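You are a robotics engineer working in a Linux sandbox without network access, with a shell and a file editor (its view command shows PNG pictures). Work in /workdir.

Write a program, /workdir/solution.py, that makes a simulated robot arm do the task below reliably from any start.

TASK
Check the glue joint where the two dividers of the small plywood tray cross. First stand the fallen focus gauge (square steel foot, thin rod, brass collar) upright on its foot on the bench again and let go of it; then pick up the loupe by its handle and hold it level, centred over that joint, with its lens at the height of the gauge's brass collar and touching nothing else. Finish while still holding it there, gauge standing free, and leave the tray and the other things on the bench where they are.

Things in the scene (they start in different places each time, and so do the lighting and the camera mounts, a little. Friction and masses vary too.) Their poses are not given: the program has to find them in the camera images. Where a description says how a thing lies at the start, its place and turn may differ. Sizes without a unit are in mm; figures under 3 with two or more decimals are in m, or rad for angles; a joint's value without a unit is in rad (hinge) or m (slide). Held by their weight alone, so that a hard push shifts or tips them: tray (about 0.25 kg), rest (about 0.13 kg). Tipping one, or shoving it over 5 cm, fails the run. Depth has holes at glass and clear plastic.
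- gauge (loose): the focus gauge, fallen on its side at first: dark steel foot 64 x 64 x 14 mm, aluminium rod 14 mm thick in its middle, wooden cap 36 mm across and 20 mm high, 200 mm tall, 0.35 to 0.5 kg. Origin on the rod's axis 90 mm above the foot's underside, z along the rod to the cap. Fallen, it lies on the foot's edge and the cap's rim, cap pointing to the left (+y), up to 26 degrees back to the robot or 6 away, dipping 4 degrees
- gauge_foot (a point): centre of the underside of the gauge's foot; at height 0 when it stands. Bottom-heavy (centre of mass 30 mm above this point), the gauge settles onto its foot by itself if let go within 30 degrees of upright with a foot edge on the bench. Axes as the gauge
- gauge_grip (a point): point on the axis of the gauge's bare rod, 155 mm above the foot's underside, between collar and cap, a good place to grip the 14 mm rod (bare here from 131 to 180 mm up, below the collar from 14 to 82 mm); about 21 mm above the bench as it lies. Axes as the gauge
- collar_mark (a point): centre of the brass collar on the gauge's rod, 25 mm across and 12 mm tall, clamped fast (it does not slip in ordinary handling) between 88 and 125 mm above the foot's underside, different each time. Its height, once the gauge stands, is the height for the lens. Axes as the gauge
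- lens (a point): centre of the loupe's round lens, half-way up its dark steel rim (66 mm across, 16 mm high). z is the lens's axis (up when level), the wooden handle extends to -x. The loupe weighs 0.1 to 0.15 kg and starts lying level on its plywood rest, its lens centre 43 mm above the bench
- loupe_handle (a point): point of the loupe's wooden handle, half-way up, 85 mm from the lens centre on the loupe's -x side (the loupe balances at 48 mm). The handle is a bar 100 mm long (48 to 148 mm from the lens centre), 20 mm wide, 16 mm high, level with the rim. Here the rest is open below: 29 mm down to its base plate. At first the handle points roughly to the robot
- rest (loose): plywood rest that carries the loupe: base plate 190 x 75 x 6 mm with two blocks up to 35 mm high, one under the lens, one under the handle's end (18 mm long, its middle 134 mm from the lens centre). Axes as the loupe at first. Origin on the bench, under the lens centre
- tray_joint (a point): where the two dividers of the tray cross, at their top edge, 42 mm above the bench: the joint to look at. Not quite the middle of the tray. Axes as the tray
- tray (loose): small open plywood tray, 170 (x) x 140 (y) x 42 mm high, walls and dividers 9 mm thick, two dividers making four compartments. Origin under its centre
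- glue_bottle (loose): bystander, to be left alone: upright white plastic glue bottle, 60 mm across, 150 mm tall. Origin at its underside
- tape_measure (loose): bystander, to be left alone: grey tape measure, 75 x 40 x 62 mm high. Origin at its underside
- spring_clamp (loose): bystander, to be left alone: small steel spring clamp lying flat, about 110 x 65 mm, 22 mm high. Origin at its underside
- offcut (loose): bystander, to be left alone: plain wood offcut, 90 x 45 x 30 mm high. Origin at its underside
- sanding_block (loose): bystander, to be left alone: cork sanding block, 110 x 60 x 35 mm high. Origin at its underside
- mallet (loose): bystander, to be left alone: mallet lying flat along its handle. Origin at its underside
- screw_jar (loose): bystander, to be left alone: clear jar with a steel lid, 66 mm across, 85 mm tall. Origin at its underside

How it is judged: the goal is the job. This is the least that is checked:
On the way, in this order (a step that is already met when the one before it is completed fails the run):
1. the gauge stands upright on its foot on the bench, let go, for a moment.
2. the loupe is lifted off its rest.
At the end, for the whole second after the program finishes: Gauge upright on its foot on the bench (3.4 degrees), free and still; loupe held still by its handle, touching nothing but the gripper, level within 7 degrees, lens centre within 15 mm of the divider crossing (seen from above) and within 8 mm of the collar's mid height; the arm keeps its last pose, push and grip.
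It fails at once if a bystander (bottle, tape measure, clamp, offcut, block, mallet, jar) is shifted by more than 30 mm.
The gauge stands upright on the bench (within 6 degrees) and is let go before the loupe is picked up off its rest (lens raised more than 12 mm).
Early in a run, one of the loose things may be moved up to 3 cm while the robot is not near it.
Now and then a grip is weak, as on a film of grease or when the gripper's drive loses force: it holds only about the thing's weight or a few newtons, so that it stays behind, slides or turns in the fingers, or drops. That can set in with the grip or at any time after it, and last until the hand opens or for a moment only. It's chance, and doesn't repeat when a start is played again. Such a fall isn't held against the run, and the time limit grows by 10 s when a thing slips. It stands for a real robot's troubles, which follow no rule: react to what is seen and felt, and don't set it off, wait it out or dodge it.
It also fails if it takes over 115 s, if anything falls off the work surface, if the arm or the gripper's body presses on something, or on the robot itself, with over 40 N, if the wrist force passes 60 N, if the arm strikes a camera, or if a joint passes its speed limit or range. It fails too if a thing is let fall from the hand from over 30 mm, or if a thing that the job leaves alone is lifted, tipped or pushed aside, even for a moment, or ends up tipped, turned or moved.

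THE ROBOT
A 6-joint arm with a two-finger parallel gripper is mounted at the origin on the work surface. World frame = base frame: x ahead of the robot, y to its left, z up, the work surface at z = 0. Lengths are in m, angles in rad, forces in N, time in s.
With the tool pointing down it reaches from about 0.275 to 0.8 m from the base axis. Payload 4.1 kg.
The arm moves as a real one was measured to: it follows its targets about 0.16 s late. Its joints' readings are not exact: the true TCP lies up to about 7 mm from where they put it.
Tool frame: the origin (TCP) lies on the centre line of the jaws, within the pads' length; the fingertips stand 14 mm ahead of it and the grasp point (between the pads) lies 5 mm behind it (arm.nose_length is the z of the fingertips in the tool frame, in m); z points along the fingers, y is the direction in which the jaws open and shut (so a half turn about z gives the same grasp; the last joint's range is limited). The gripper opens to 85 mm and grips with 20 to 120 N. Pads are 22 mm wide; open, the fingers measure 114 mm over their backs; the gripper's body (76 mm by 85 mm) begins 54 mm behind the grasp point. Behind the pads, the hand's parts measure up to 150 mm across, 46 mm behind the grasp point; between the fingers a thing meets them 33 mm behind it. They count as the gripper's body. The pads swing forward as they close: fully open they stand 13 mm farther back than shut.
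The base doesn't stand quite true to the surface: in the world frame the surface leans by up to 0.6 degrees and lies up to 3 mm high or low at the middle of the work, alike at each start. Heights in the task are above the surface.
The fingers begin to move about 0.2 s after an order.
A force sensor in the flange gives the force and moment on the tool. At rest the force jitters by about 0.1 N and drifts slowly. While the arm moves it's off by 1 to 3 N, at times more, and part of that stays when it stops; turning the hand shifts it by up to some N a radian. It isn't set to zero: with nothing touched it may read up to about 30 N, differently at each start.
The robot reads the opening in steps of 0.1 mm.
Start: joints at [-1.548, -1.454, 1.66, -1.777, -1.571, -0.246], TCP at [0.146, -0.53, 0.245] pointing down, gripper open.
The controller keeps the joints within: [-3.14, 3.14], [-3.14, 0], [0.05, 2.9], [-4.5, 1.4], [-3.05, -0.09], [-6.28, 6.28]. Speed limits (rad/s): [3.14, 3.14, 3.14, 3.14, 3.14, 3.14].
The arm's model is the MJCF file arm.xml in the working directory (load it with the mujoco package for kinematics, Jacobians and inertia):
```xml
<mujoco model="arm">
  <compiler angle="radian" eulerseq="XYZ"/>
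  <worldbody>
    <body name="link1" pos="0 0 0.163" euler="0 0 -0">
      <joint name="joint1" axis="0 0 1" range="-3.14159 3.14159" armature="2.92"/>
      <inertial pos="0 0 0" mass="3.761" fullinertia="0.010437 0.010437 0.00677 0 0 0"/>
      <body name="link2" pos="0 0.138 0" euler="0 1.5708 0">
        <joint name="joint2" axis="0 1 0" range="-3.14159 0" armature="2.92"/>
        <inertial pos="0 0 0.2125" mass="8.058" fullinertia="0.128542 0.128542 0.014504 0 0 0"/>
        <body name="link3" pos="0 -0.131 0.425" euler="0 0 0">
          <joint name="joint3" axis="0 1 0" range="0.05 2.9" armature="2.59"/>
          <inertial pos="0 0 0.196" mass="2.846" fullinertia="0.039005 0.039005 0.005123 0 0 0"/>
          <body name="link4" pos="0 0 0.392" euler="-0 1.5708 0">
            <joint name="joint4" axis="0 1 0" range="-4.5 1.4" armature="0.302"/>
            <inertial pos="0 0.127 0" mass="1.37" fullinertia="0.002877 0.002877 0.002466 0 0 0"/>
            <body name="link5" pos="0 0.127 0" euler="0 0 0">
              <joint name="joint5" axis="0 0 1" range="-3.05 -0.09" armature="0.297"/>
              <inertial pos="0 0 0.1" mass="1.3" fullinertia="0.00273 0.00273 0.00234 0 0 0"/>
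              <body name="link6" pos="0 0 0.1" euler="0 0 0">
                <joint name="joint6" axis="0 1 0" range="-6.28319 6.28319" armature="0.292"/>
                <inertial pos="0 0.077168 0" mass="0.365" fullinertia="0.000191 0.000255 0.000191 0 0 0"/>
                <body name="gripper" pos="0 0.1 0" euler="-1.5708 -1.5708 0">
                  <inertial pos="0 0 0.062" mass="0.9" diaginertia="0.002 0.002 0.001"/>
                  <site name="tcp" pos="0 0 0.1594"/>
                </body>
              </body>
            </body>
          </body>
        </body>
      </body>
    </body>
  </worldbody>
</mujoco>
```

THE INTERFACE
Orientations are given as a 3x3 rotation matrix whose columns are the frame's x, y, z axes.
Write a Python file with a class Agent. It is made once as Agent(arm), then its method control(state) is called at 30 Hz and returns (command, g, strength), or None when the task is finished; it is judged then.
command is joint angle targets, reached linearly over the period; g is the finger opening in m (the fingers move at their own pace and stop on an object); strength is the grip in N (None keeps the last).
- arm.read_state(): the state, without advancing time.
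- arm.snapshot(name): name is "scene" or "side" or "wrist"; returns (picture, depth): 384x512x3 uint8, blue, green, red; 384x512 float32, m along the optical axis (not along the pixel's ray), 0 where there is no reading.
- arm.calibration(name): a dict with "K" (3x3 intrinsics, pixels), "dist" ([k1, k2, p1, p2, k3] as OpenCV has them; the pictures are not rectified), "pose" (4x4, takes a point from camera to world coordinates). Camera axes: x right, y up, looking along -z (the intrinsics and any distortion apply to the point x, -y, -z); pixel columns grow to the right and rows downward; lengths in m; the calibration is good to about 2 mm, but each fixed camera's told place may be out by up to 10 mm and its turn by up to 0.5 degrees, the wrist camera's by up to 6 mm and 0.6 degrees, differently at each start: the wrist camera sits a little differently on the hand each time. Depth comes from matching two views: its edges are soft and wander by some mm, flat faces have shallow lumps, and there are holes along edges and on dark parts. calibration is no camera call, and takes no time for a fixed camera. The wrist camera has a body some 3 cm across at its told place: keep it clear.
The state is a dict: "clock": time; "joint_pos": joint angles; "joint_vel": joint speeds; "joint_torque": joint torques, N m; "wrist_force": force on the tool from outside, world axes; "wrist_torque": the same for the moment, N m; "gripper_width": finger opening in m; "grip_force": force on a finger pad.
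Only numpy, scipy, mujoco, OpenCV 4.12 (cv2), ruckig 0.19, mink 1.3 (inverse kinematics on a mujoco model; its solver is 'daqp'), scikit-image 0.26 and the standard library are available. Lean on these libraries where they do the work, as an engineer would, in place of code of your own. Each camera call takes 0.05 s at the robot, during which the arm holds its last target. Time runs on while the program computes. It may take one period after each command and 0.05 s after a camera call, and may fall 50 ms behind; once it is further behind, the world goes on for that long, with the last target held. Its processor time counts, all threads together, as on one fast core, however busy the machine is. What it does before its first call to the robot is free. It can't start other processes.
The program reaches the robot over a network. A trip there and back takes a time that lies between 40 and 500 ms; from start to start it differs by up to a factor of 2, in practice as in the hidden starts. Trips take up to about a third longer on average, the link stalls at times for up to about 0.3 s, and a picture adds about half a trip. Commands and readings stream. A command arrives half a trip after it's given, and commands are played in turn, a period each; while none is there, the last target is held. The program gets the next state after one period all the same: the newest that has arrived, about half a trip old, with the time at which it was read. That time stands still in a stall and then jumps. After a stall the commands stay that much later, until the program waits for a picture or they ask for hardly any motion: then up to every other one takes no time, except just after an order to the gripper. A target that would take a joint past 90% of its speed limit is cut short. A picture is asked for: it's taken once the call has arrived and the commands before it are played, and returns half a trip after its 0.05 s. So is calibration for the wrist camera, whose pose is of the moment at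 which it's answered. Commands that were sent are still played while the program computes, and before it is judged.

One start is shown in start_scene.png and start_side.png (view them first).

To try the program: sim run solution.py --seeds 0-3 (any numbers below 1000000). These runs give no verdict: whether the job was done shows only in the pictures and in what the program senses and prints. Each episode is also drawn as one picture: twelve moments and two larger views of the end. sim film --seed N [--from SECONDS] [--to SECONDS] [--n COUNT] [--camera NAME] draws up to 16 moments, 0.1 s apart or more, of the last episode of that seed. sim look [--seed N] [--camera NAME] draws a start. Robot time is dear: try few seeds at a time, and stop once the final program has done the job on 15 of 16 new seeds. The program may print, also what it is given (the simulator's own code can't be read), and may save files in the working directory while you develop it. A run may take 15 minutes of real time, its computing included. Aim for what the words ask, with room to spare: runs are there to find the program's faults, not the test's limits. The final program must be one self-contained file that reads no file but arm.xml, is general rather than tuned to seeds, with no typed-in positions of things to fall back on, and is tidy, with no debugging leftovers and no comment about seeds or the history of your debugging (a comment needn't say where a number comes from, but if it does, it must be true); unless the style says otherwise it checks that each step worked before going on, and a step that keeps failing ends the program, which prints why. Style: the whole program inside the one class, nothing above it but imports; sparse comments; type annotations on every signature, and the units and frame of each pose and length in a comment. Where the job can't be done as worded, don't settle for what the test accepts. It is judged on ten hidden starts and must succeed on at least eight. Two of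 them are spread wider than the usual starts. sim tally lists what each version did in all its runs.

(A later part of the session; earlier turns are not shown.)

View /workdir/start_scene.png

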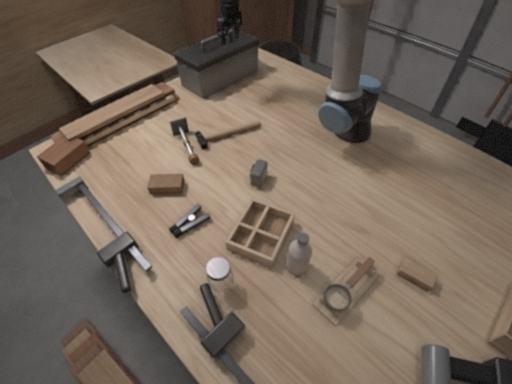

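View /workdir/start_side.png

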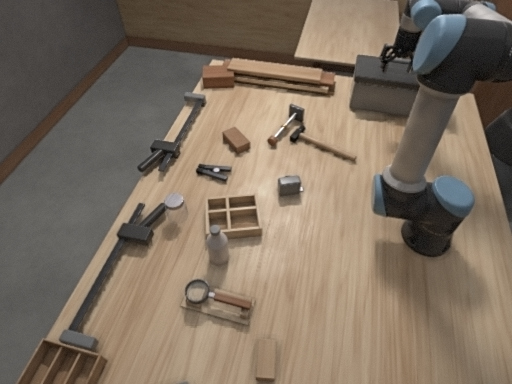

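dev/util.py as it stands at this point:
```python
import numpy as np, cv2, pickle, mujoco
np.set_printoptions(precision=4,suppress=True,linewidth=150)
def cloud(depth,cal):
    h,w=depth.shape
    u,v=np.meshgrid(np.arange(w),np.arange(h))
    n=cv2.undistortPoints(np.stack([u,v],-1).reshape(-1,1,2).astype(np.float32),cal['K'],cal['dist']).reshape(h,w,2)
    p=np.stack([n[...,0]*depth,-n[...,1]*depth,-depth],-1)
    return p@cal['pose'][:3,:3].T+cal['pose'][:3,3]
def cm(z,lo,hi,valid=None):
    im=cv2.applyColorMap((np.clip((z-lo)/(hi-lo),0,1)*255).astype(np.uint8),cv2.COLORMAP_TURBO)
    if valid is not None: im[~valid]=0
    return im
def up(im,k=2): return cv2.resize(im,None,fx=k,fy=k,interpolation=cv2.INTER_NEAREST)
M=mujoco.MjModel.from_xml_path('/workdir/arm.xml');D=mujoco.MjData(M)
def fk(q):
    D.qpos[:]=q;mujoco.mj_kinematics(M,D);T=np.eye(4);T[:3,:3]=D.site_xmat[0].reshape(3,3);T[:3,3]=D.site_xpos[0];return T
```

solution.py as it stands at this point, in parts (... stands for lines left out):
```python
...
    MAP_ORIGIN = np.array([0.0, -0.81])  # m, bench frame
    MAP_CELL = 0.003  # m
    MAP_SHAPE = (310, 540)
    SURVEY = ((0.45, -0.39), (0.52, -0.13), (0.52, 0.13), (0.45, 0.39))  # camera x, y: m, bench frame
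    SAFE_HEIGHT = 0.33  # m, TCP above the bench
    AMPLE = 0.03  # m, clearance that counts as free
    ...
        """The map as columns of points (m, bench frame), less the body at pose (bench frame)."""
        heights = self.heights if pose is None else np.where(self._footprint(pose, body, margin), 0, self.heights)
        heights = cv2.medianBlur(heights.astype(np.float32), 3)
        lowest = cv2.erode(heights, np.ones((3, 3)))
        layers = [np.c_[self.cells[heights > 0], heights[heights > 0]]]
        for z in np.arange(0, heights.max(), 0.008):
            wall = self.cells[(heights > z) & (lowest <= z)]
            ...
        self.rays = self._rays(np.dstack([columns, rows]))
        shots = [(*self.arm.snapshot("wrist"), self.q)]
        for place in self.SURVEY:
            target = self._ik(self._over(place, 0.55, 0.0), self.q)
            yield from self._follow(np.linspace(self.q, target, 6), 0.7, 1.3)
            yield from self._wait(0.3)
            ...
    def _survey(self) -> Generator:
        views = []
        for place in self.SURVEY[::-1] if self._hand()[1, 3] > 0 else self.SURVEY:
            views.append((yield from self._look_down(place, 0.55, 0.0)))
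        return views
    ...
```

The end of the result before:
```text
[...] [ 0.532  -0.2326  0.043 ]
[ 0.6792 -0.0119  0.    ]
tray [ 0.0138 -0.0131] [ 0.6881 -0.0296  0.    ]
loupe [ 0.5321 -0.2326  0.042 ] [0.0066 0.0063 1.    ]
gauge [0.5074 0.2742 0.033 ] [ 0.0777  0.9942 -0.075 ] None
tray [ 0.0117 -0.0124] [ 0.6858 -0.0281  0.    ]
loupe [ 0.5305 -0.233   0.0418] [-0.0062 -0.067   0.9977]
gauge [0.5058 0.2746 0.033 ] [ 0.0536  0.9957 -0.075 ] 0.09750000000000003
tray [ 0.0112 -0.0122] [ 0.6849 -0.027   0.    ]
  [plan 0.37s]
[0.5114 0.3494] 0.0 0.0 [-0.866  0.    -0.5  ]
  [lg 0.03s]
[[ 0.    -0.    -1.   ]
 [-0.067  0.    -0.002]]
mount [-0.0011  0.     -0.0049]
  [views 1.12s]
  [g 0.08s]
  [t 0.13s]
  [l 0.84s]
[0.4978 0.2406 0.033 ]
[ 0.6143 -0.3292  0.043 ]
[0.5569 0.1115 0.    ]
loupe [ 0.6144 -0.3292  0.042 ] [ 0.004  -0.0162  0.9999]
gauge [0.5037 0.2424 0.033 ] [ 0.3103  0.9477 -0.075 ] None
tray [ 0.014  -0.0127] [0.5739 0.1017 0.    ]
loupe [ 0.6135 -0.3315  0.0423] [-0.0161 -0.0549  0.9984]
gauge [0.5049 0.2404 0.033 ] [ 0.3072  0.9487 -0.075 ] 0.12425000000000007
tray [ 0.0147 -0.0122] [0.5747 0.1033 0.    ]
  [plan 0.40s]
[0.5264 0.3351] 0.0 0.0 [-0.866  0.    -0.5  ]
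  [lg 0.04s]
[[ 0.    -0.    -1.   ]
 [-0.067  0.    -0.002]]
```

View /workdir/pics/a.png

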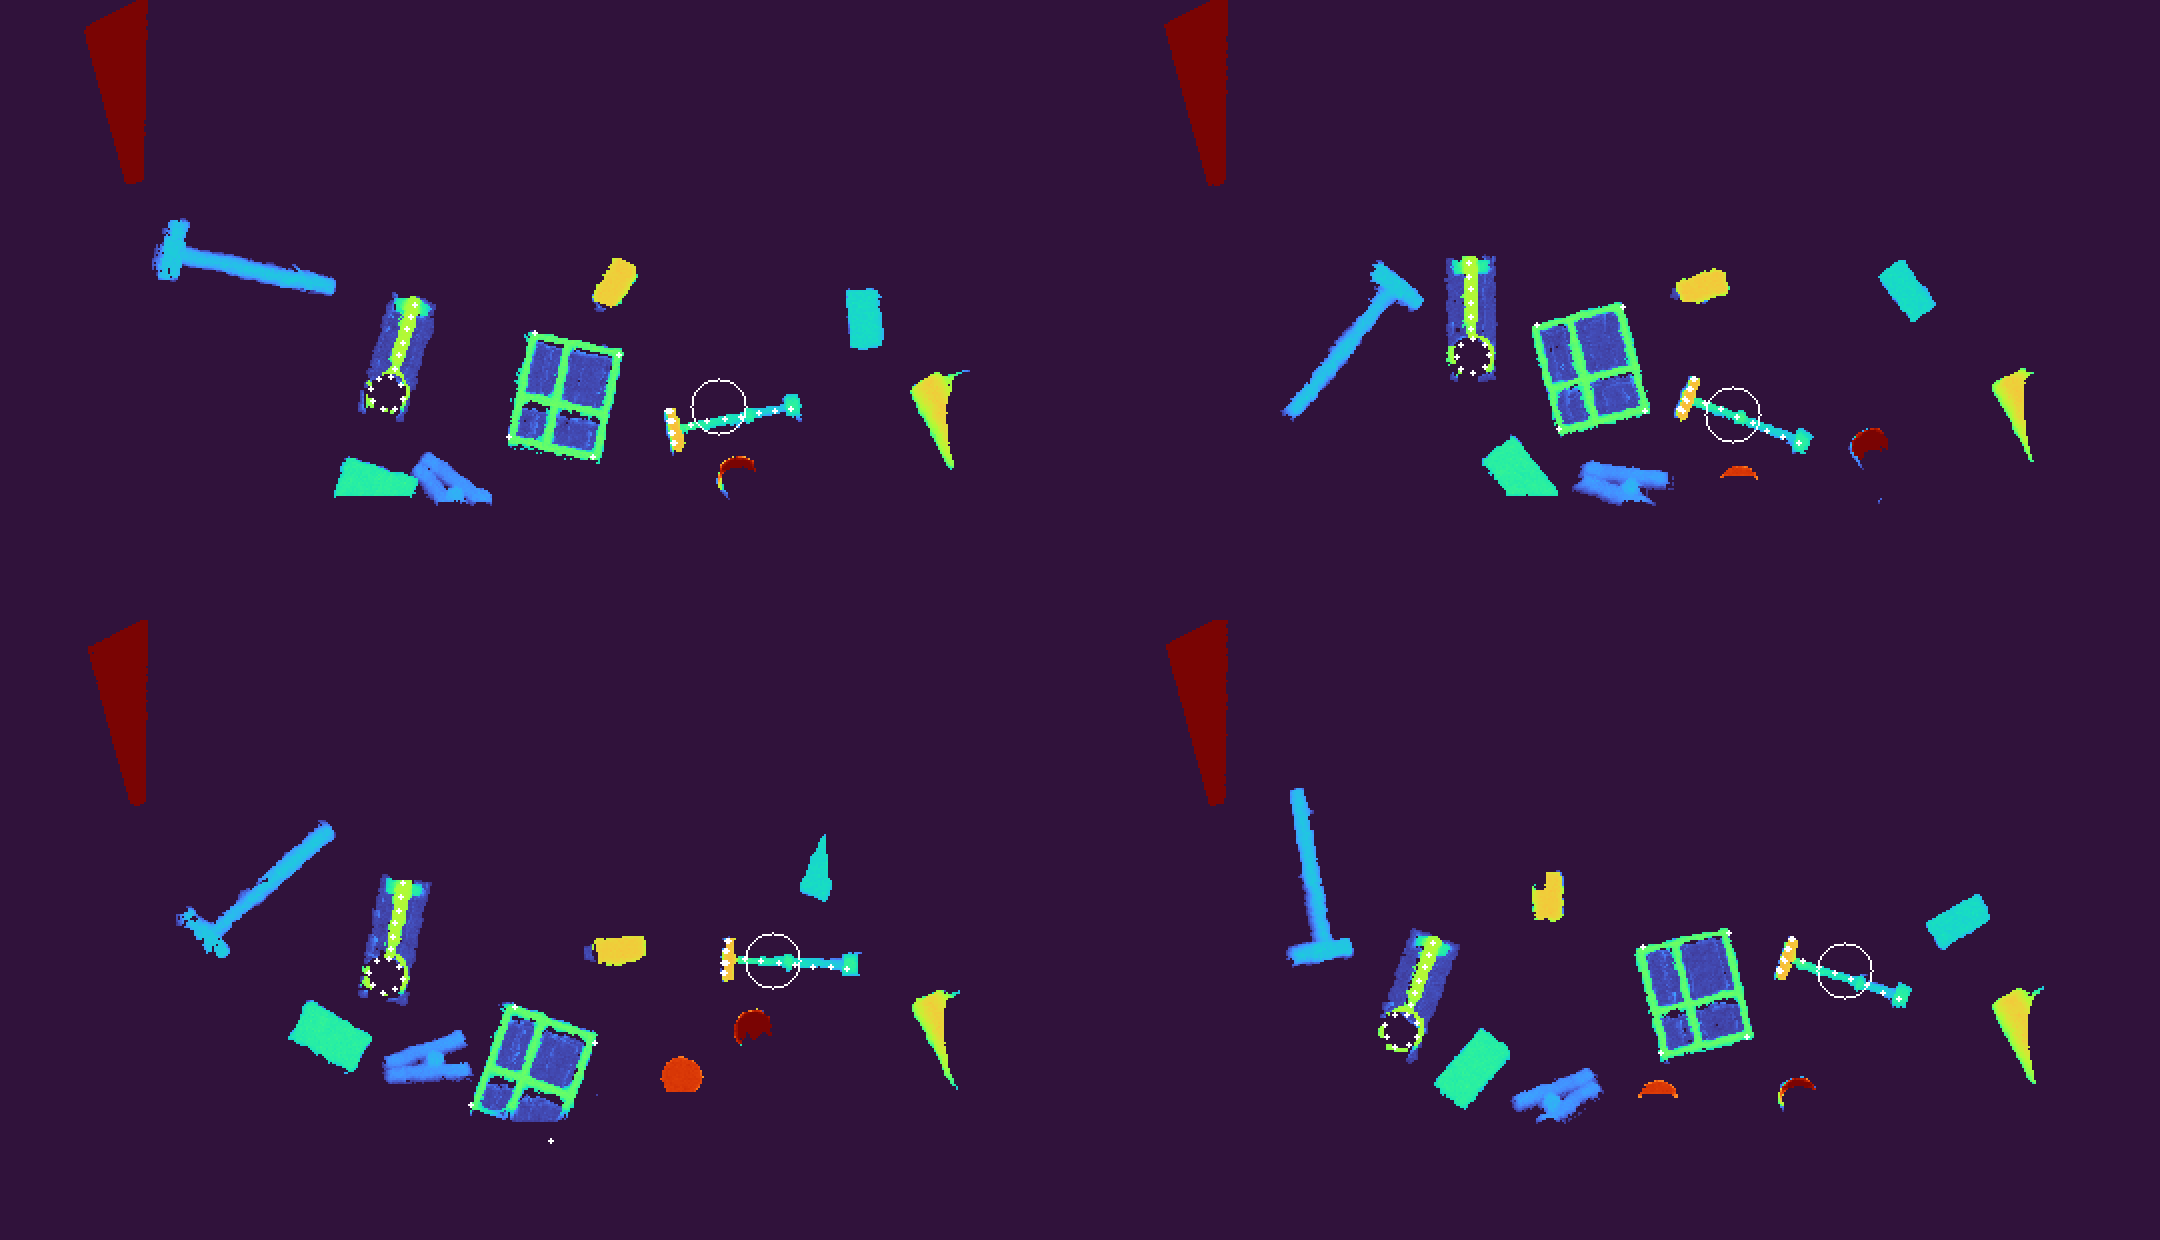

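```bash
cd /workdir; python3 - <<'E'
s=open('solution.py').read()
s=s.replace("""        gaps = np.where(centres[..., 2] < self.heights[tuple(self._index(centres))] - 0.03, -radii, gaps) \\
            if radii.max() > 0.03 else gaps
""","")
s=s.replace("""        lowest = cv2.erode(heights, np.ones((3, 3)))
""","""        # The bottle's far side is often hidden, but its top is not.
        tall = cv2.dilate((heights > 0.14).astype(np.uint8), cv2.getStructuringElement(cv2.MORPH_ELLIPSE, (11, 11)))
        heights = np.maximum(heights, np.float32(0.115) * tall)
        lowest = cv2.erode(heights, np.ones((3, 3)))
""")
s=s.replace("((0.45, -0.39), (0.52, -0.13), (0.52, 0.13), (0.45, 0.39))","((0.48, -0.39), (0.53, -0.13), (0.53, 0.13), (0.48, 0.39))").replace("place, 0.55, 0.0","place, 0.57, 0.0")
open('solution.py','w').write(s)
E
cat > dev/tail.py <<'E'


import pickle, inspect, traceback, time
Base = Agent
np.set_printoptions(precision=4, suppress=True, linewidth=200)
def fmt(r):
    if isinstance(r, np.ndarray) and r.shape == (4, 4):
        return f"p{r[:3,3]} x{r[:3,0].round(3)} z{r[:3,2].round(3)}"
    if isinstance(r, np.ndarray) and r.ndim == 3:
        return f"route top {r[:,2,3].max():.3f} end {fmt(r[-1])}"
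    if isinstance(r, SimpleNamespace):
        return f"spot{r.spot} turn {np.degrees(r.turn):.0f} hop {r.hop} grip {fmt(r.grip)}"
    if isinstance(r, tuple):
        return ' | '.join(fmt(x) for x in r)
    return str(r)
class Agent(Base):
    def __init__(s, arm):
        super().__init__(arm); s.log = []; s.views = []; s.ev = []
    def control(s, st):
        try: r = super().control(st)
        except Exception: traceback.print_exc(); print(traceback.format_exc()); r = None
        s.log.append((st, r))
        if r is None:
            k = int(abs(s.arm.calibration('scene')['pose'][0, 3]) * 1e6)
            print('key', k, 'mount', s.mount[:3,3]-[.0748,.0037,-.1287], 'clock', st['clock'])
            ext = {n: (*s.arm.snapshot(n), s.arm.calibration(n)) for n in ('scene', 'side')}
            pickle.dump(dict(log=s.log, views=s.views, ev=s.ev, lens=s.lens, mount=s.mount, heights=s.heights, ext=ext), open(f'data/run_{k}.pkl', 'wb'))
        return r
    def _view(s, picture, depth, q, remember):
        v = super()._view(picture, depth, q, remember)
        s.views.append((s.state['clock'], picture, depth, q, remember)); return v
def wrap(n):
    f = getattr(Base, n)
    def say(s, r):
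        s.ev.append((s.state['clock'], n, r))
        print(f"{s.state['clock']:5.1f} {n[1:]}: {fmt(r)}" + (f" w {s.state['gripper_width']:.4f} gf {s.state['grip_force']:.0f}" if n in ('_grasp','_move','_fit_grip') else ''))
    if inspect.isgeneratorfunction(f):
        def g(s, *a, **k):
            r = yield from f(s, *a, **k)
            if n != '_move' or not r: say(s, r)
            return r
    else:
        def g(s, *a, **k):
            r = f(s, *a, **k); say(s, r); return r
    setattr(Agent, n, g)
for n in '_fit_gauge _measure_collar _plan_gauge _grasp _move _raise_gauge _check_standing _locate_tray _match_loupe _fit_grip _plan_carry _fit_tray _put_back _carry_loupe'.split(): wrap(n)
E
cat > dev/go.sh <<'E'
cd /workdir; cat solution.py dev/tail.py $2 > dev/dbg.py; sim run dev/dbg.py --seeds $1
E
bash dev/go.sh 0-1
```

```text
seed 0: ran (48.8 s, 2.02 s of it while the program computed)
  peaks (forces smoothed over 0.04 s; joint_speed as a share of its limit): {'wrist_N': 23.45, 'joint_speed': 0.44}
  printed:
      8.3 match_loupe: p[ 0.5431 -0.2961  0.043 ] x[ 0.753 -0.658  0.   ] z[0. 0. 1.]
     12.2 fit_gauge: p[0.6534 0.2758 0.033 ] x[-0.028  0.07   0.997] z[-0.373  0.925 -0.075]
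     12.2 measure_collar: 0.12000000000000005
     12.2 plan_gauge: spot[0.5635 0.3298] turn -30 hop 0.0 grip p[0.0017 0.     0.152 ] x[ 0.5    0.    -0.866] z[-0.866  0.    -0.5  ]
     14.4 fit_gauge: p[0.6533 0.2772 0.033 ] x[-0.028  0.069  0.997] z[-0.379  0.922 -0.075]
     18.3 grasp: True w 0.0106 gf 98
     25.5 move: False w 0.0106 gf 98
     28.4 raise_gauge: [0.5635 0.3298 0.    ]
     30.8 check_standing: True
     32.9 fit_tray: p[0.5842 0.0316 0.    ] x[ 0.907 -0.421  0.   ] z[0. 0. 1.]
     32.9 locate_tray: p[0.5842 0.0316 0.    ] x[ 0.907 -0.421  0.   ] z[0. 0. 1.] | [ 0.0137 -0.0122]
     35.2 match_loupe: p[ 0.5443 -0.2988  0.043 ] x[ 0.735 -0.678  0.   ] z[0. 0. 1.]
     39.3 grasp: True w 0.0189 gf 59
     41.0 fit_grip: p[-0.0673 -0.0003 -0.0013] x[1.    0.    0.001] z[ 0.001 -0.    -1.   ] w 0.0189 gf 59
     41.0 plan_carry: route top 0.120 end p[0.5915 0.0148 0.12  ] x[ 0.735 -0.678 -0.   ] z[-0.  0.  1.]
     45.1 fit_grip: p[-0.0673 -0.0003 -0.0013] x[ 1. -0. -0.] z[-0. -0. -1.] w 0.0189 gf 59
     45.1 fit_tray: p[0.5852 0.0308 0.    ] x[ 0.91  -0.414  0.   ] z[0. 0. 1.]
     46.1 fit_grip: p[-0.0673 -0.0003 -0.0014] x[ 1.    -0.     0.001] z[ 0.001 -0.    -1.   ] w 0.0189 gf 59
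     46.1 fit_tray: p[0.585  0.0308 0.    ] x[ 0.909 -0.417  0.   ] z[0. 0. 1.]
     46.1 carry_loupe: True
    Done: gauge standing, lens held over the joint 120 mm above the bench
    key 960264 mount [ 0.0024 -0.0017  0.0028] clock 45.35
seed 1: ran (48.78 s, 1.81 s of it while the program computed)
  peaks (forces smoothed over 0.04 s; joint_speed as a share of its limit): {'wrist_N': 39.83, 'joint_speed': 0.44}
  printed:
      8.4 match_loupe: p[ 0.5335 -0.2211  0.043 ] x[1.    0.007 0.   ] z[0. 0. 1.]
     12.4 fit_gauge: p[0.5929 0.0928 0.033 ] x[0.027 0.07  0.997] z[ 0.365  0.928 -0.075]
     12.4 measure_collar: 0.09400000000000003
     12.4 plan_gauge: spot[0.6221 0.187 ] turn 0 hop 0.0 grip p[ 0.0018 -0.0008  0.1483] x[ 0.159 -0.071 -0.985] z[-0.9    0.401 -0.174]
     14.9 fit_gauge: p[0.5941 0.093  0.033 ] x[0.027 0.07  0.997] z[ 0.36   0.93  -0.075]
     18.8 grasp: True w 0.0107 gf 98
     25.8 move: False w 0.0107 gf 98
     28.7 raise_gauge: [0.6221 0.187  0.    ]
     32.0 check_standing: True
     34.0 fit_tray: p[ 0.5516 -0.0459  0.    ] x[0.97  0.244 0.   ] z[0. 0. 1.]
     34.0 locate_tray: p[ 0.5516 -0.0459  0.    ] x[0.97  0.244 0.   ] z[0. 0. 1.] | [ 0.0135 -0.0123]
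     36.2 match_loupe: p[ 0.5332 -0.2235  0.043 ] x[ 1.    -0.005  0.   ] z[0. 0. 1.]
     40.2 grasp: True w 0.0190 gf 59
     42.0 fit_grip: p[-0.0679 -0.0003 -0.003 ] x[ 1. -0. -0.] z[-0. -0. -1.] w 0.0190 gf 59
     42.0 plan_carry: route top 0.095 end p[ 0.5678 -0.0545  0.094 ] x[ 1.    -0.005 -0.   ] z[-0.  0.  1.]
     45.1 fit_grip: p[-0.0679 -0.0003 -0.003 ] x[ 1. -0.  0.] z[ 0. -0. -1.] w 0.0190 gf 59
     45.1 fit_tray: p[ 0.5535 -0.0463  0.    ] x[0.97  0.244 0.   ] z[0. 0. 1.]
     46.0 fit_grip: p[-0.0679 -0.0003 -0.003 ] x[ 1. -0.  0.] z[ 0. -0. -1.] w 0.0190 gf 59
     46.0 fit_tray: p[ 0.5533 -0.0464  0.    ] x[0.969 0.246 0.   ] z[0. 0. 1.]
     46.0 carry_loupe: True
    Done: gauge standing, lens held over the joint 94 mm above the bench
    key 946129 mount [0.0019 0.0041 0.0018] clock 45.4
seed 0 drawn, picture: /workdir/pics/film_18_0.png
seed 1 drawn, picture: /workdir/pics/film_18_1.png
2 run
```

View /workdir/pics/film_18_1.png

```bash
cd /workdir; cat > dev/plot.py <<'E'
from util import *
import sys
for k in sys.argv[1:]:
    d=pickle.load(open(f'data/run_{k}.pkl','rb'))
    ims=[np.vstack([v[1],cm(v[2],.05,.55,v[2]>0)]) for v in d['views'][5:]][:8]
    while len(ims)<8: ims.append(ims[0]*0)
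    cv2.imwrite(f'pics/v_{k}.png',np.vstack([np.hstack(ims[:4]),np.hstack(ims[4:])]))
E
cat > dev/trace.py <<'E'
from util import *
import sys
d=pickle.load(open(f'data/run_{sys.argv[1]}.pkl','rb'));a,b,n=map(float,sys.argv[2:5])
for st,r in d['log'][::int(n)]:
    if a<=st['clock']<=b and r: print(f"{st['clock']:.2f}",fk(r[0])[:3,3],fk(st['joint_pos'])[2,3].round(4),st['wrist_force'].round(1),st['wrist_torque'].round(2),round(st['gripper_width'],4),round(st['grip_force']),r[1:])
E
python3 dev/plot.py 946129; python3 dev/trace.py 946129 15 27.5 4
```

View /workdir/pics/v_946129.png

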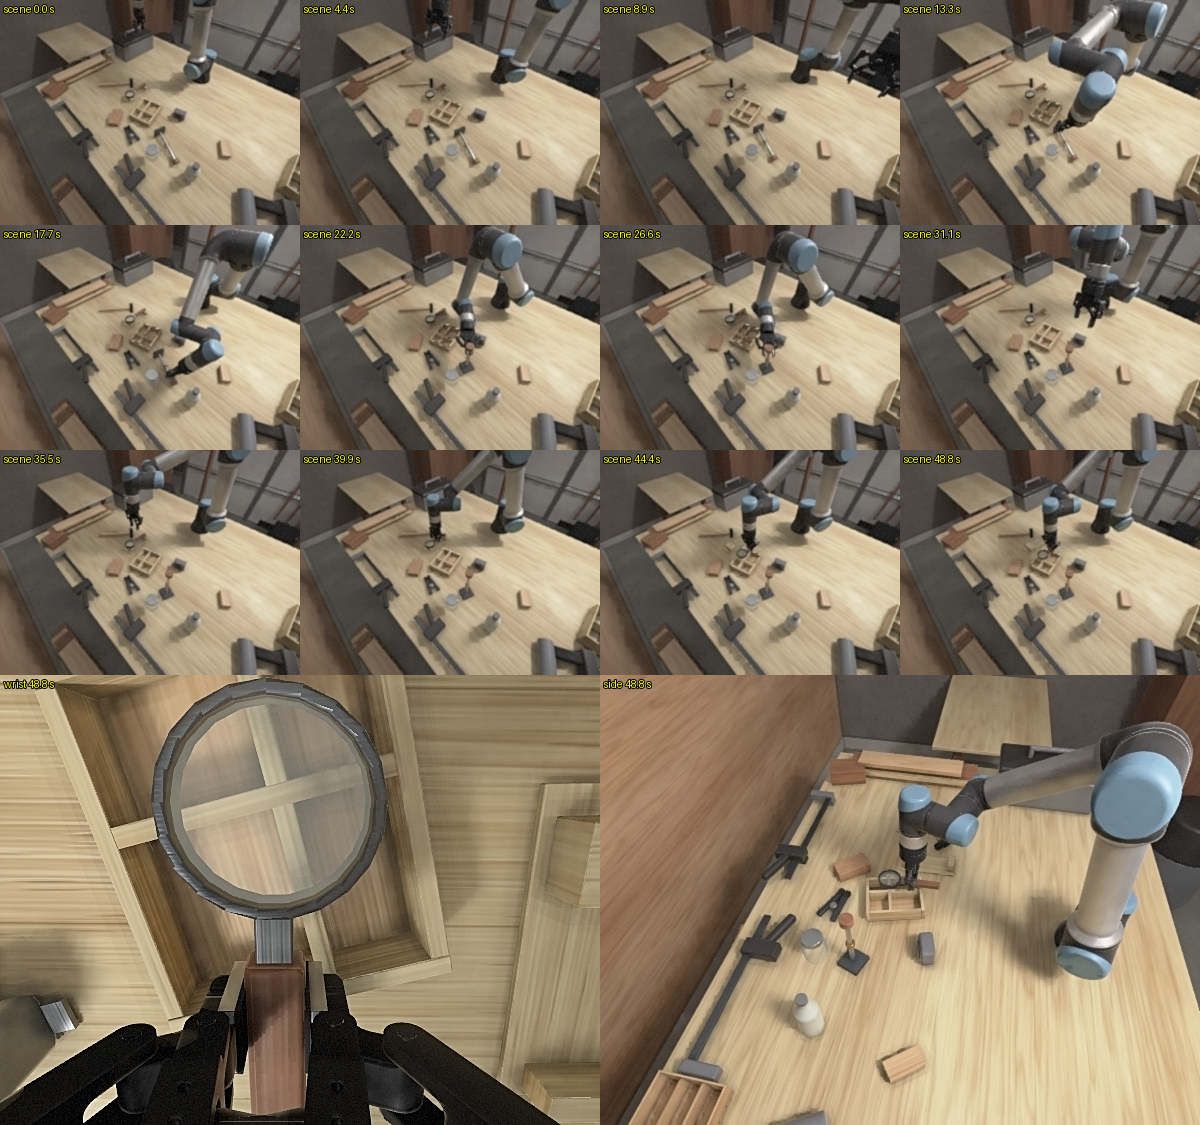

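```text
15.07 [0.6019 0.2603 0.1411] 0.1438 [-1.7 -9.5 -3.8] [0.63 0.45 0.07] 0.04 0 (0.04, 40.0)
15.19 [0.6057 0.2597 0.1327] 0.1438 [-1.8 -9.7 -3.9] [0.62 0.44 0.06] 0.04 0 (0.04, 40.0)
15.28 [0.6122 0.2587 0.1186] 0.1438 [-2.  -9.4 -4. ] [0.61 0.44 0.06] 0.04 0 (0.04, 40.0)
15.47 [0.6203 0.2575 0.1005] 0.1437 [-1.6 -9.9 -3.7] [0.62 0.42 0.07] 0.04 0 (0.04, 40.0)
15.53 [0.6282 0.2551 0.0828] 0.1432 [-1.9 -9.6 -3.9] [0.62 0.44 0.07] 0.04 0 (0.04, 40.0)
15.72 [0.6335 0.2477 0.0654] 0.1366 [-2.2 -9.6 -3.7] [0.6  0.45 0.06] 0.04 0 (0.04, 40.0)
15.86 [0.6379 0.2423 0.0521] 0.1251 [ -3.3 -10.   -3.6] [0.61 0.46 0.05] 0.04 0 (0.04, 40.0)
15.97 [0.6403 0.2393 0.0447] 0.1148 [ -2.4 -10.5  -2.4] [0.6  0.44 0.07] 0.04 0 (0.04, 40.0)
16.13 [0.6409 0.2384 0.0427] 0.0935 [ -2.8 -10.1  -4.4] [0.66 0.42 0.09] 0.04 0 (0.04, 40.0)
16.27 [0.641  0.2384 0.0426] 0.076 [-2.  -8.3 -4.2] [0.63 0.44 0.05] 0.04 0 (0.04, 40.0)
16.36 [0.6412 0.2381 0.042 ] 0.0649 [ -2.2 -10.   -3.9] [0.61 0.45 0.06] 0.04 0 (0.04, 40.0)
16.53 [0.6419 0.2373 0.0398] 0.0497 [-2.2 -9.3 -4.2] [0.61 0.44 0.05] 0.04 0 (0.04, 40.0)
16.64 [0.6432 0.2358 0.0361] 0.045 [-1.5 -9.7 -3.5] [0.59 0.45 0.06] 0.04 0 (0.04, 40.0)
16.79 [0.6446 0.234  0.0318] 0.043 [ -2.4 -10.1  -3.3] [0.6  0.43 0.06] 0.04 0 (0.04, 40.0)
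16.93 [0.6458 0.2325 0.028 ] 0.0422 [-2.1 -9.9 -3.4] [0.6  0.45 0.06] 0.04 0 (0.04, 40.0)
17.07 [0.6465 0.2315 0.0257] 0.0409 [ -2.5 -10.   -3.5] [0.59 0.45 0.07] 0.04 0 (0.04, 40.0)
17.18 [0.6467 0.2312 0.025 ] 0.0385 [-2.3 -9.  -3.3] [0.61 0.44 0.04] 0.04 0 (0.04, 40.0)
17.31 [0.6467 0.2312 0.0249] 0.0349 [ -1.5 -10.   -4.2] [0.61 0.44 0.07] 0.04 0 (0.0, 20.0)
17.47 [0.6467 0.2312 0.0249] 0.0301 [-1.3 -9.8 -3.4] [0.6  0.43 0.07] 0.04 0 (0.0, 20.0)
17.59 [0.6467 0.2312 0.0249] 0.0272 [-1.6 -9.5 -3.6] [0.62 0.45 0.06] 0.04 0 (0.0, 20.0)
17.73 [0.6467 0.2312 0.0249] 0.026 [-11.5  -5.9   8.1] [ 0.54  2.19 -0.52] 0.04 6 (0.0, 20.0)
17.84 [0.6467 0.2312 0.0249] 0.0258 [-14.3  -5.5  10.7] [ 0.33  2.7  -0.75] 0.04 7 (0.0, 20.0)
18.00 [0.6467 0.2312 0.0249] 0.0256 [-3.9 -8.4 -1.1] [ 0.65  0.75 -0.02] 0.0305 1 (0.0, 20.0)
18.12 [0.6467 0.2312 0.0249] 0.025 [-1.9 -9.7 -2.3] [0.64 0.43 0.04] 0.0131 18 (0.0, 100.0)
18.22 [0.6467 0.2312 0.0249] 0.025 [-2.4 -9.1 -2.6] [0.66 0.5  0.01] 0.013 22 (0.0, 100.0)
18.40 [0.6467 0.2312 0.0249] 0.025 [-2.2 -9.2 -3.1] [0.67 0.5  0.  ] 0.013 22 (0.0, 100.0)
18.53 [0.6467 0.2312 0.0249] 0.0251 [-2.5 -9.1 -1.6] [ 0.57  0.42 -0.04] 0.0107 98 (0.0, 100.0)
18.65 [0.6467 0.2312 0.0249] 0.0251 [-2.6 -8.9 -1.8] [ 0.6   0.41 -0.03] 0.0107 98 (0.0, 100.0)
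18.80 [0.6467 0.2312 0.0249] 0.0251 [-2.6 -9.3 -2. ] [ 0.59  0.41 -0.05] 0.0107 98 (0.0, 100.0)
18.93 [0.6466 0.2308 0.0269] 0.0251 [-2.7 -9.1 -1.6] [ 0.61  0.42 -0.05] 0.0107 98 (0.0, 100.0)
19.06 [0.6463 0.2295 0.0354] 0.0251 [-2.6 -8.9 -1.8] [ 0.59  0.42 -0.04] 0.0107 98 (0.0, 100.0)
19.18 [0.6463 0.2298 0.0502] 0.0251 [-2.8 -9.3 -1.8] [ 0.59  0.4  -0.04] 0.0107 98 (0.0, 100.0)
19.32 [0.6482 0.2367 0.0685] 0.0252 [-2.1 -8.9 -2.9] [0.75 0.38 0.06] 0.0107 98 (0.0, 100.0)
19.47 [0.6499 0.2439 0.0862] 0.0267 [-2.3 -9.7 -4.8] [0.9  0.52 0.05] 0.0107 98 (0.0, 100.0)
19.58 [0.6508 0.2485 0.1022] 0.0322 [ -2.3 -10.8  -6.4] [ 0.84  0.63 -0.04] 0.0107 98 (0.0, 100.0)
19.72 [0.6509 0.2512 0.1166] 0.0432 [ -2.8 -10.7  -7.4] [0.94 0.63 0.05] 0.0107 98 (0.0, 100.0)
19.85 [0.6504 0.2522 0.1295] 0.0573 [ -1.9 -11.5  -9.1] [0.87 0.74 0.05] 0.0107 98 (0.0, 100.0)
20.00 [0.6493 0.2519 0.1399] 0.0766 [ -2.3 -10.8  -9. ] [0.63 0.84 0.07] 0.0107 98 (0.0, 100.0)
20.09 [0.6478 0.2504 0.149 ] 0.0882 [ -2.5 -10.6 -10.1] [0.42 0.92 0.08] 0.0107 98 (0.0, 100.0)
20.27 [0.6461 0.248  0.157 ] 0.1084 [ -1.  -10.8 -10.3] [0.03 1.06 0.08] 0.0107 98 (0.0, 100.0)
20.34 [0.6444 0.2458 0.1615] 0.1163 [ -2.3 -11.3 -10. ] [-0.15  1.13  0.08] 0.0107 98 (0.0, 100.0)
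20.52 [0.641  0.2383 0.1644] 0.1328 [ -1.9 -11.3 -10.2] [-0.55  1.26  0.08] 0.0107 98 (0.0, 100.0)
20.66 [0.6365 0.2266 0.1662] 0.143 [ -2.7 -13.  -11.4] [-0.82  1.34  0.08] 0.0107 98 (0.0, 100.0)
20.78 [0.6332 0.2167 0.1681] 0.1509 [ -2.3 -13.  -11.6] [-1.07  1.46  0.07] 0.0107 98 (0.0, 100.0)
20.93 [0.6293 0.2076 0.1675] 0.1579 [ -2.6 -12.  -12.1] [-1.24  1.53  0.06] 0.0107 98 (0.0, 100.0)
21.02 [0.6264 0.199  0.168 ] 0.1611 [ -2.1 -11.2 -12.6] [-1.35  1.56  0.1 ] 0.0107 98 (0.0, 100.0)
21.20 [0.6234 0.1916 0.1673] 0.1645 [ -2.5 -10.8 -14.7] [-1.62  1.67  0.08] 0.0107 98 (0.0, 100.0)
21.32 [0.6213 0.1868 0.1661] 0.1667 [ -2.4 -11.8 -13.6] [-1.73  1.66  0.04] 0.0107 98 (0.0, 100.0)
21.45 [0.6205 0.1845 0.1653] 0.1671 [ -2.4 -11.5 -13.6] [-1.84  1.76  0.05] 0.0107 98 (0.0, 100.0)
21.60 [0.6204 0.1841 0.1651] 0.1676 [ -3.  -11.9 -14.2] [-1.92  1.77  0.03] 0.0107 98 (0.0, 100.0)
21.69 [0.6204 0.1841 0.1651] 0.1676 [ -2.5 -10.8 -13.7] [-1.98  1.79  0.04] 0.0107 98 (0.0, 20.0)
21.83 [0.6204 0.1841 0.1651] 0.1667 [ -2.1 -10.5 -13.5] [-2.04  1.83  0.03] 0.0107 98 (0.0, 20.0)
21.98 [0.6204 0.1841 0.1651] 0.1655 [ -2.9 -11.5 -15.7] [-2.11  1.86  0.04] 0.0107 98 (0.0, 20.0)
22.13 [0.6204 0.1841 0.1651] 0.1648 [ -1.8 -10.6 -15.2] [-2.1   1.85  0.05] 0.0107 98 (0.0, 20.0)
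22.23 [0.6204 0.1841 0.1651] 0.1648 [ -1.7 -10.8 -14.9] [-2.07  1.85  0.04] 0.0107 98 (0.0, 20.0)
22.38 [0.6204 0.1841 0.1651] 0.1648 [ -2.1 -11.2 -14.6] [-2.09  1.84  0.05] 0.0107 98 (0.0, 20.0)
22.53 [0.6204 0.1841 0.165 ] 0.1648 [ -2.  -10.6 -14.5] [-2.08  1.83  0.05] 0.0107 98 (0.0, 20.0)
22.66 [0.6204 0.1841 0.1646] 0.1648 [ -1.9 -10.7 -14.5] [-2.08  1.83  0.06] 0.0107 98 (0.0, 20.0)
22.80 [0.6204 0.1841 0.164 ] 0.1648 [ -2.2 -10.6 -14.6] [-2.07  1.83  0.05] 0.0107 98 (0.0, 20.0)
22.90 [0.6204 0.1841 0.1632] 0.1648 [ -1.9 -10.7 -14.5] [-2.08  1.82  0.06] 0.0107 98 (0.0, 20.0)
23.07 [0.6204 0.1841 0.1624] 0.1647 [ -1.9 -10.1 -14.5] [-2.08  1.82  0.04] 0.0107 98 (0.0, 20.0)
23.20 [0.6204 0.1841 0.1616] 0.1644 [ -1.9 -10.3 -14.4] [-2.08  1.82  0.04] 0.0107 98 (0.0, 20.0)
23.33 [0.6204 0.1841 0.1608] 0.1639 [ -2.2 -10.6 -14. ] [-2.07  1.81  0.06] 0.0107 98 (0.0, 20.0)
23.43 [0.6205 0.1841 0.16  ] 0.1634 [ -2.  -10.5 -14.4] [-2.08  1.81  0.06] 0.0107 98 (0.0, 20.0)
23.59 [0.6205 0.1841 0.1592] 0.1625 [ -2.  -10.3 -14.3] [-2.08  1.83  0.05] 0.0107 98 (0.0, 20.0)
23.73 [0.6205 0.1841 0.1584] 0.1617 [ -2.1 -10.6 -14.8] [-2.08  1.83  0.05] 0.0107 98 (0.0, 20.0)
23.83 [0.6205 0.1842 0.1576] 0.161 [ -1.4 -11.3 -14.3] [-2.09  1.83  0.06] 0.0107 98 (0.0, 20.0)
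23.94 [0.6205 0.1842 0.1568] 0.1604 [ -1.1 -10.6 -14.9] [-2.07  1.82  0.05] 0.0107 98 (0.0, 20.0)
24.12 [0.6205 0.1842 0.156 ] 0.1593 [ -2.  -11.2 -14.6] [-2.09  1.81  0.05] 0.0107 98 (0.0, 20.0)
24.26 [0.6205 0.1842 0.1552] 0.1585 [ -2.2 -10.7 -14.3] [-2.08  1.85  0.06] 0.0107 98 (0.0, 20.0)
24.39 [0.6205 0.1842 0.1544] 0.1577 [ -2.7 -10.6 -14.7] [-2.06  1.82  0.04] 0.0107 98 (0.0, 20.0)
24.52 [0.6205 0.1842 0.1536] 0.1569 [ -1.9 -10.5 -15.1] [-2.09  1.83  0.05] 0.0107 98 (0.0, 20.0)
24.64 [0.6205 0.1842 0.1528] 0.1562 [ -1.9 -10.6 -15.1] [-2.09  1.84  0.05] 0.0107 98 (0.0, 20.0)
24.77 [0.6205 0.1842 0.152 ] 0.1555 [ -1.9 -10.6 -14.6] [-2.07  1.83  0.04] 0.0107 98 (0.0, 20.0)
24.93 [0.6205 0.1842 0.1512] 0.1545 [ -2.2 -10.6 -14.7] [-2.08  1.83  0.04] 0.0107 98 (0.0, 20.0)
25.03 [0.6205 0.1842 0.1504] 0.1539 [ -1.7 -10.8 -14.7] [-2.09  1.83  0.05] 0.0107 98 (0.0, 20.0)
25.20 [0.6205 0.1842 0.1496] 0.1529 [ -1.7 -10.6 -14.2] [-2.08  1.83  0.06] 0.0107 98 (0.0, 20.0)
25.32 [0.6205 0.1843 0.1488] 0.1522 [ -1.6 -10.3 -14.1] [-2.07  1.82  0.04] 0.0107 98 (0.0, 20.0)
25.46 [0.6205 0.1843 0.148 ] 0.1513 [ -2.  -10.7 -14.4] [-2.08  1.82  0.05] 0.0107 98 (0.0, 20.0)
25.57 [0.6204 0.1843 0.1472] 0.1507 [ -1.7 -11.2 -10.4] [-1.31  1.11 -0.11] 0.0107 98 (0.0, 20.0)
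25.73 [0.6204 0.1843 0.1467] 0.1505 [ -0.2 -12.2  -1.8] [ 0.22 -0.42 -0.5 ] 0.0107 98 (0.0, 20.0)
25.87 [0.6204 0.1843 0.1466] 0.1503 [  0.4 -12.6   6.2] [ 1.73 -1.9  -0.81] 0.0107 98 (0.06, 20.0)
25.99 [0.6204 0.1843 0.1466] 0.1501 [  1.6 -13.7  13.9] [ 3.07 -3.22 -1.08] 0.0107 98 (0.06, 20.0)
26.12 [0.6204 0.1843 0.1466] 0.1499 [  2.5 -14.1  21.3] [ 4.5  -4.59 -1.35] 0.0107 98 (0.06, 20.0)
26.24 [0.6204 0.1843 0.1466] 0.1498 [  3.2 -14.6  26.4] [ 5.46 -5.54 -1.53] 0.0107 98 (0.06, 20.0)
26.40 [0.6204 0.1843 0.1466] 0.1498 [  3.4 -14.6  28.3] [ 5.78 -5.83 -1.58] 0.0107 99 (0.06, 20.0)
26.51 [0.6204 0.1843 0.1466] 0.1481 [ -2.4 -10.4 -12.2] [-1.45  1.18  0.04] 0.019 0 (0.06, 20.0)
26.66 [0.6204 0.1843 0.1466] 0.1467 [ -1.6 -11.3 -10.9] [-1.4   1.15  0.04] 0.0414 0 (0.06, 20.0)
26.79 [0.6204 0.1843 0.1466] 0.1467 [ -1.8 -11.  -10.6] [-1.39  1.13  0.05] 0.0596 0 (0.06, 20.0)
26.80 [0.6204 0.1843 0.1466] 0.1466 [ -2.1 -11.4 -10.6] [-1.4   1.13  0.05] 0.0598 0 (0.06, 20.0)
27.07 [0.6204 0.1843 0.1466] 0.1466 [ -1.7 -11.4 -10.6] [-1.41  1.13  0.03] 0.06 0 (0.06, 20.0)
27.17 [0.6184 0.1823 0.1471] 0.1466 [ -1.7 -11.1 -10.6] [-1.4   1.12  0.03] 0.06 0 (0.06, 20.0)
27.32 [0.6097 0.1736 0.1491] 0.1466 [ -1.7 -11.2 -10.8] [-1.39  1.13  0.04] 0.06 0 (0.06, 20.0)
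27.44 [0.5932 0.1571 0.1531] 0.1466 [ -1.9 -10.9 -10.7] [-1.4   1.15  0.05] 0.06 0 (0.06, 20.0)
```

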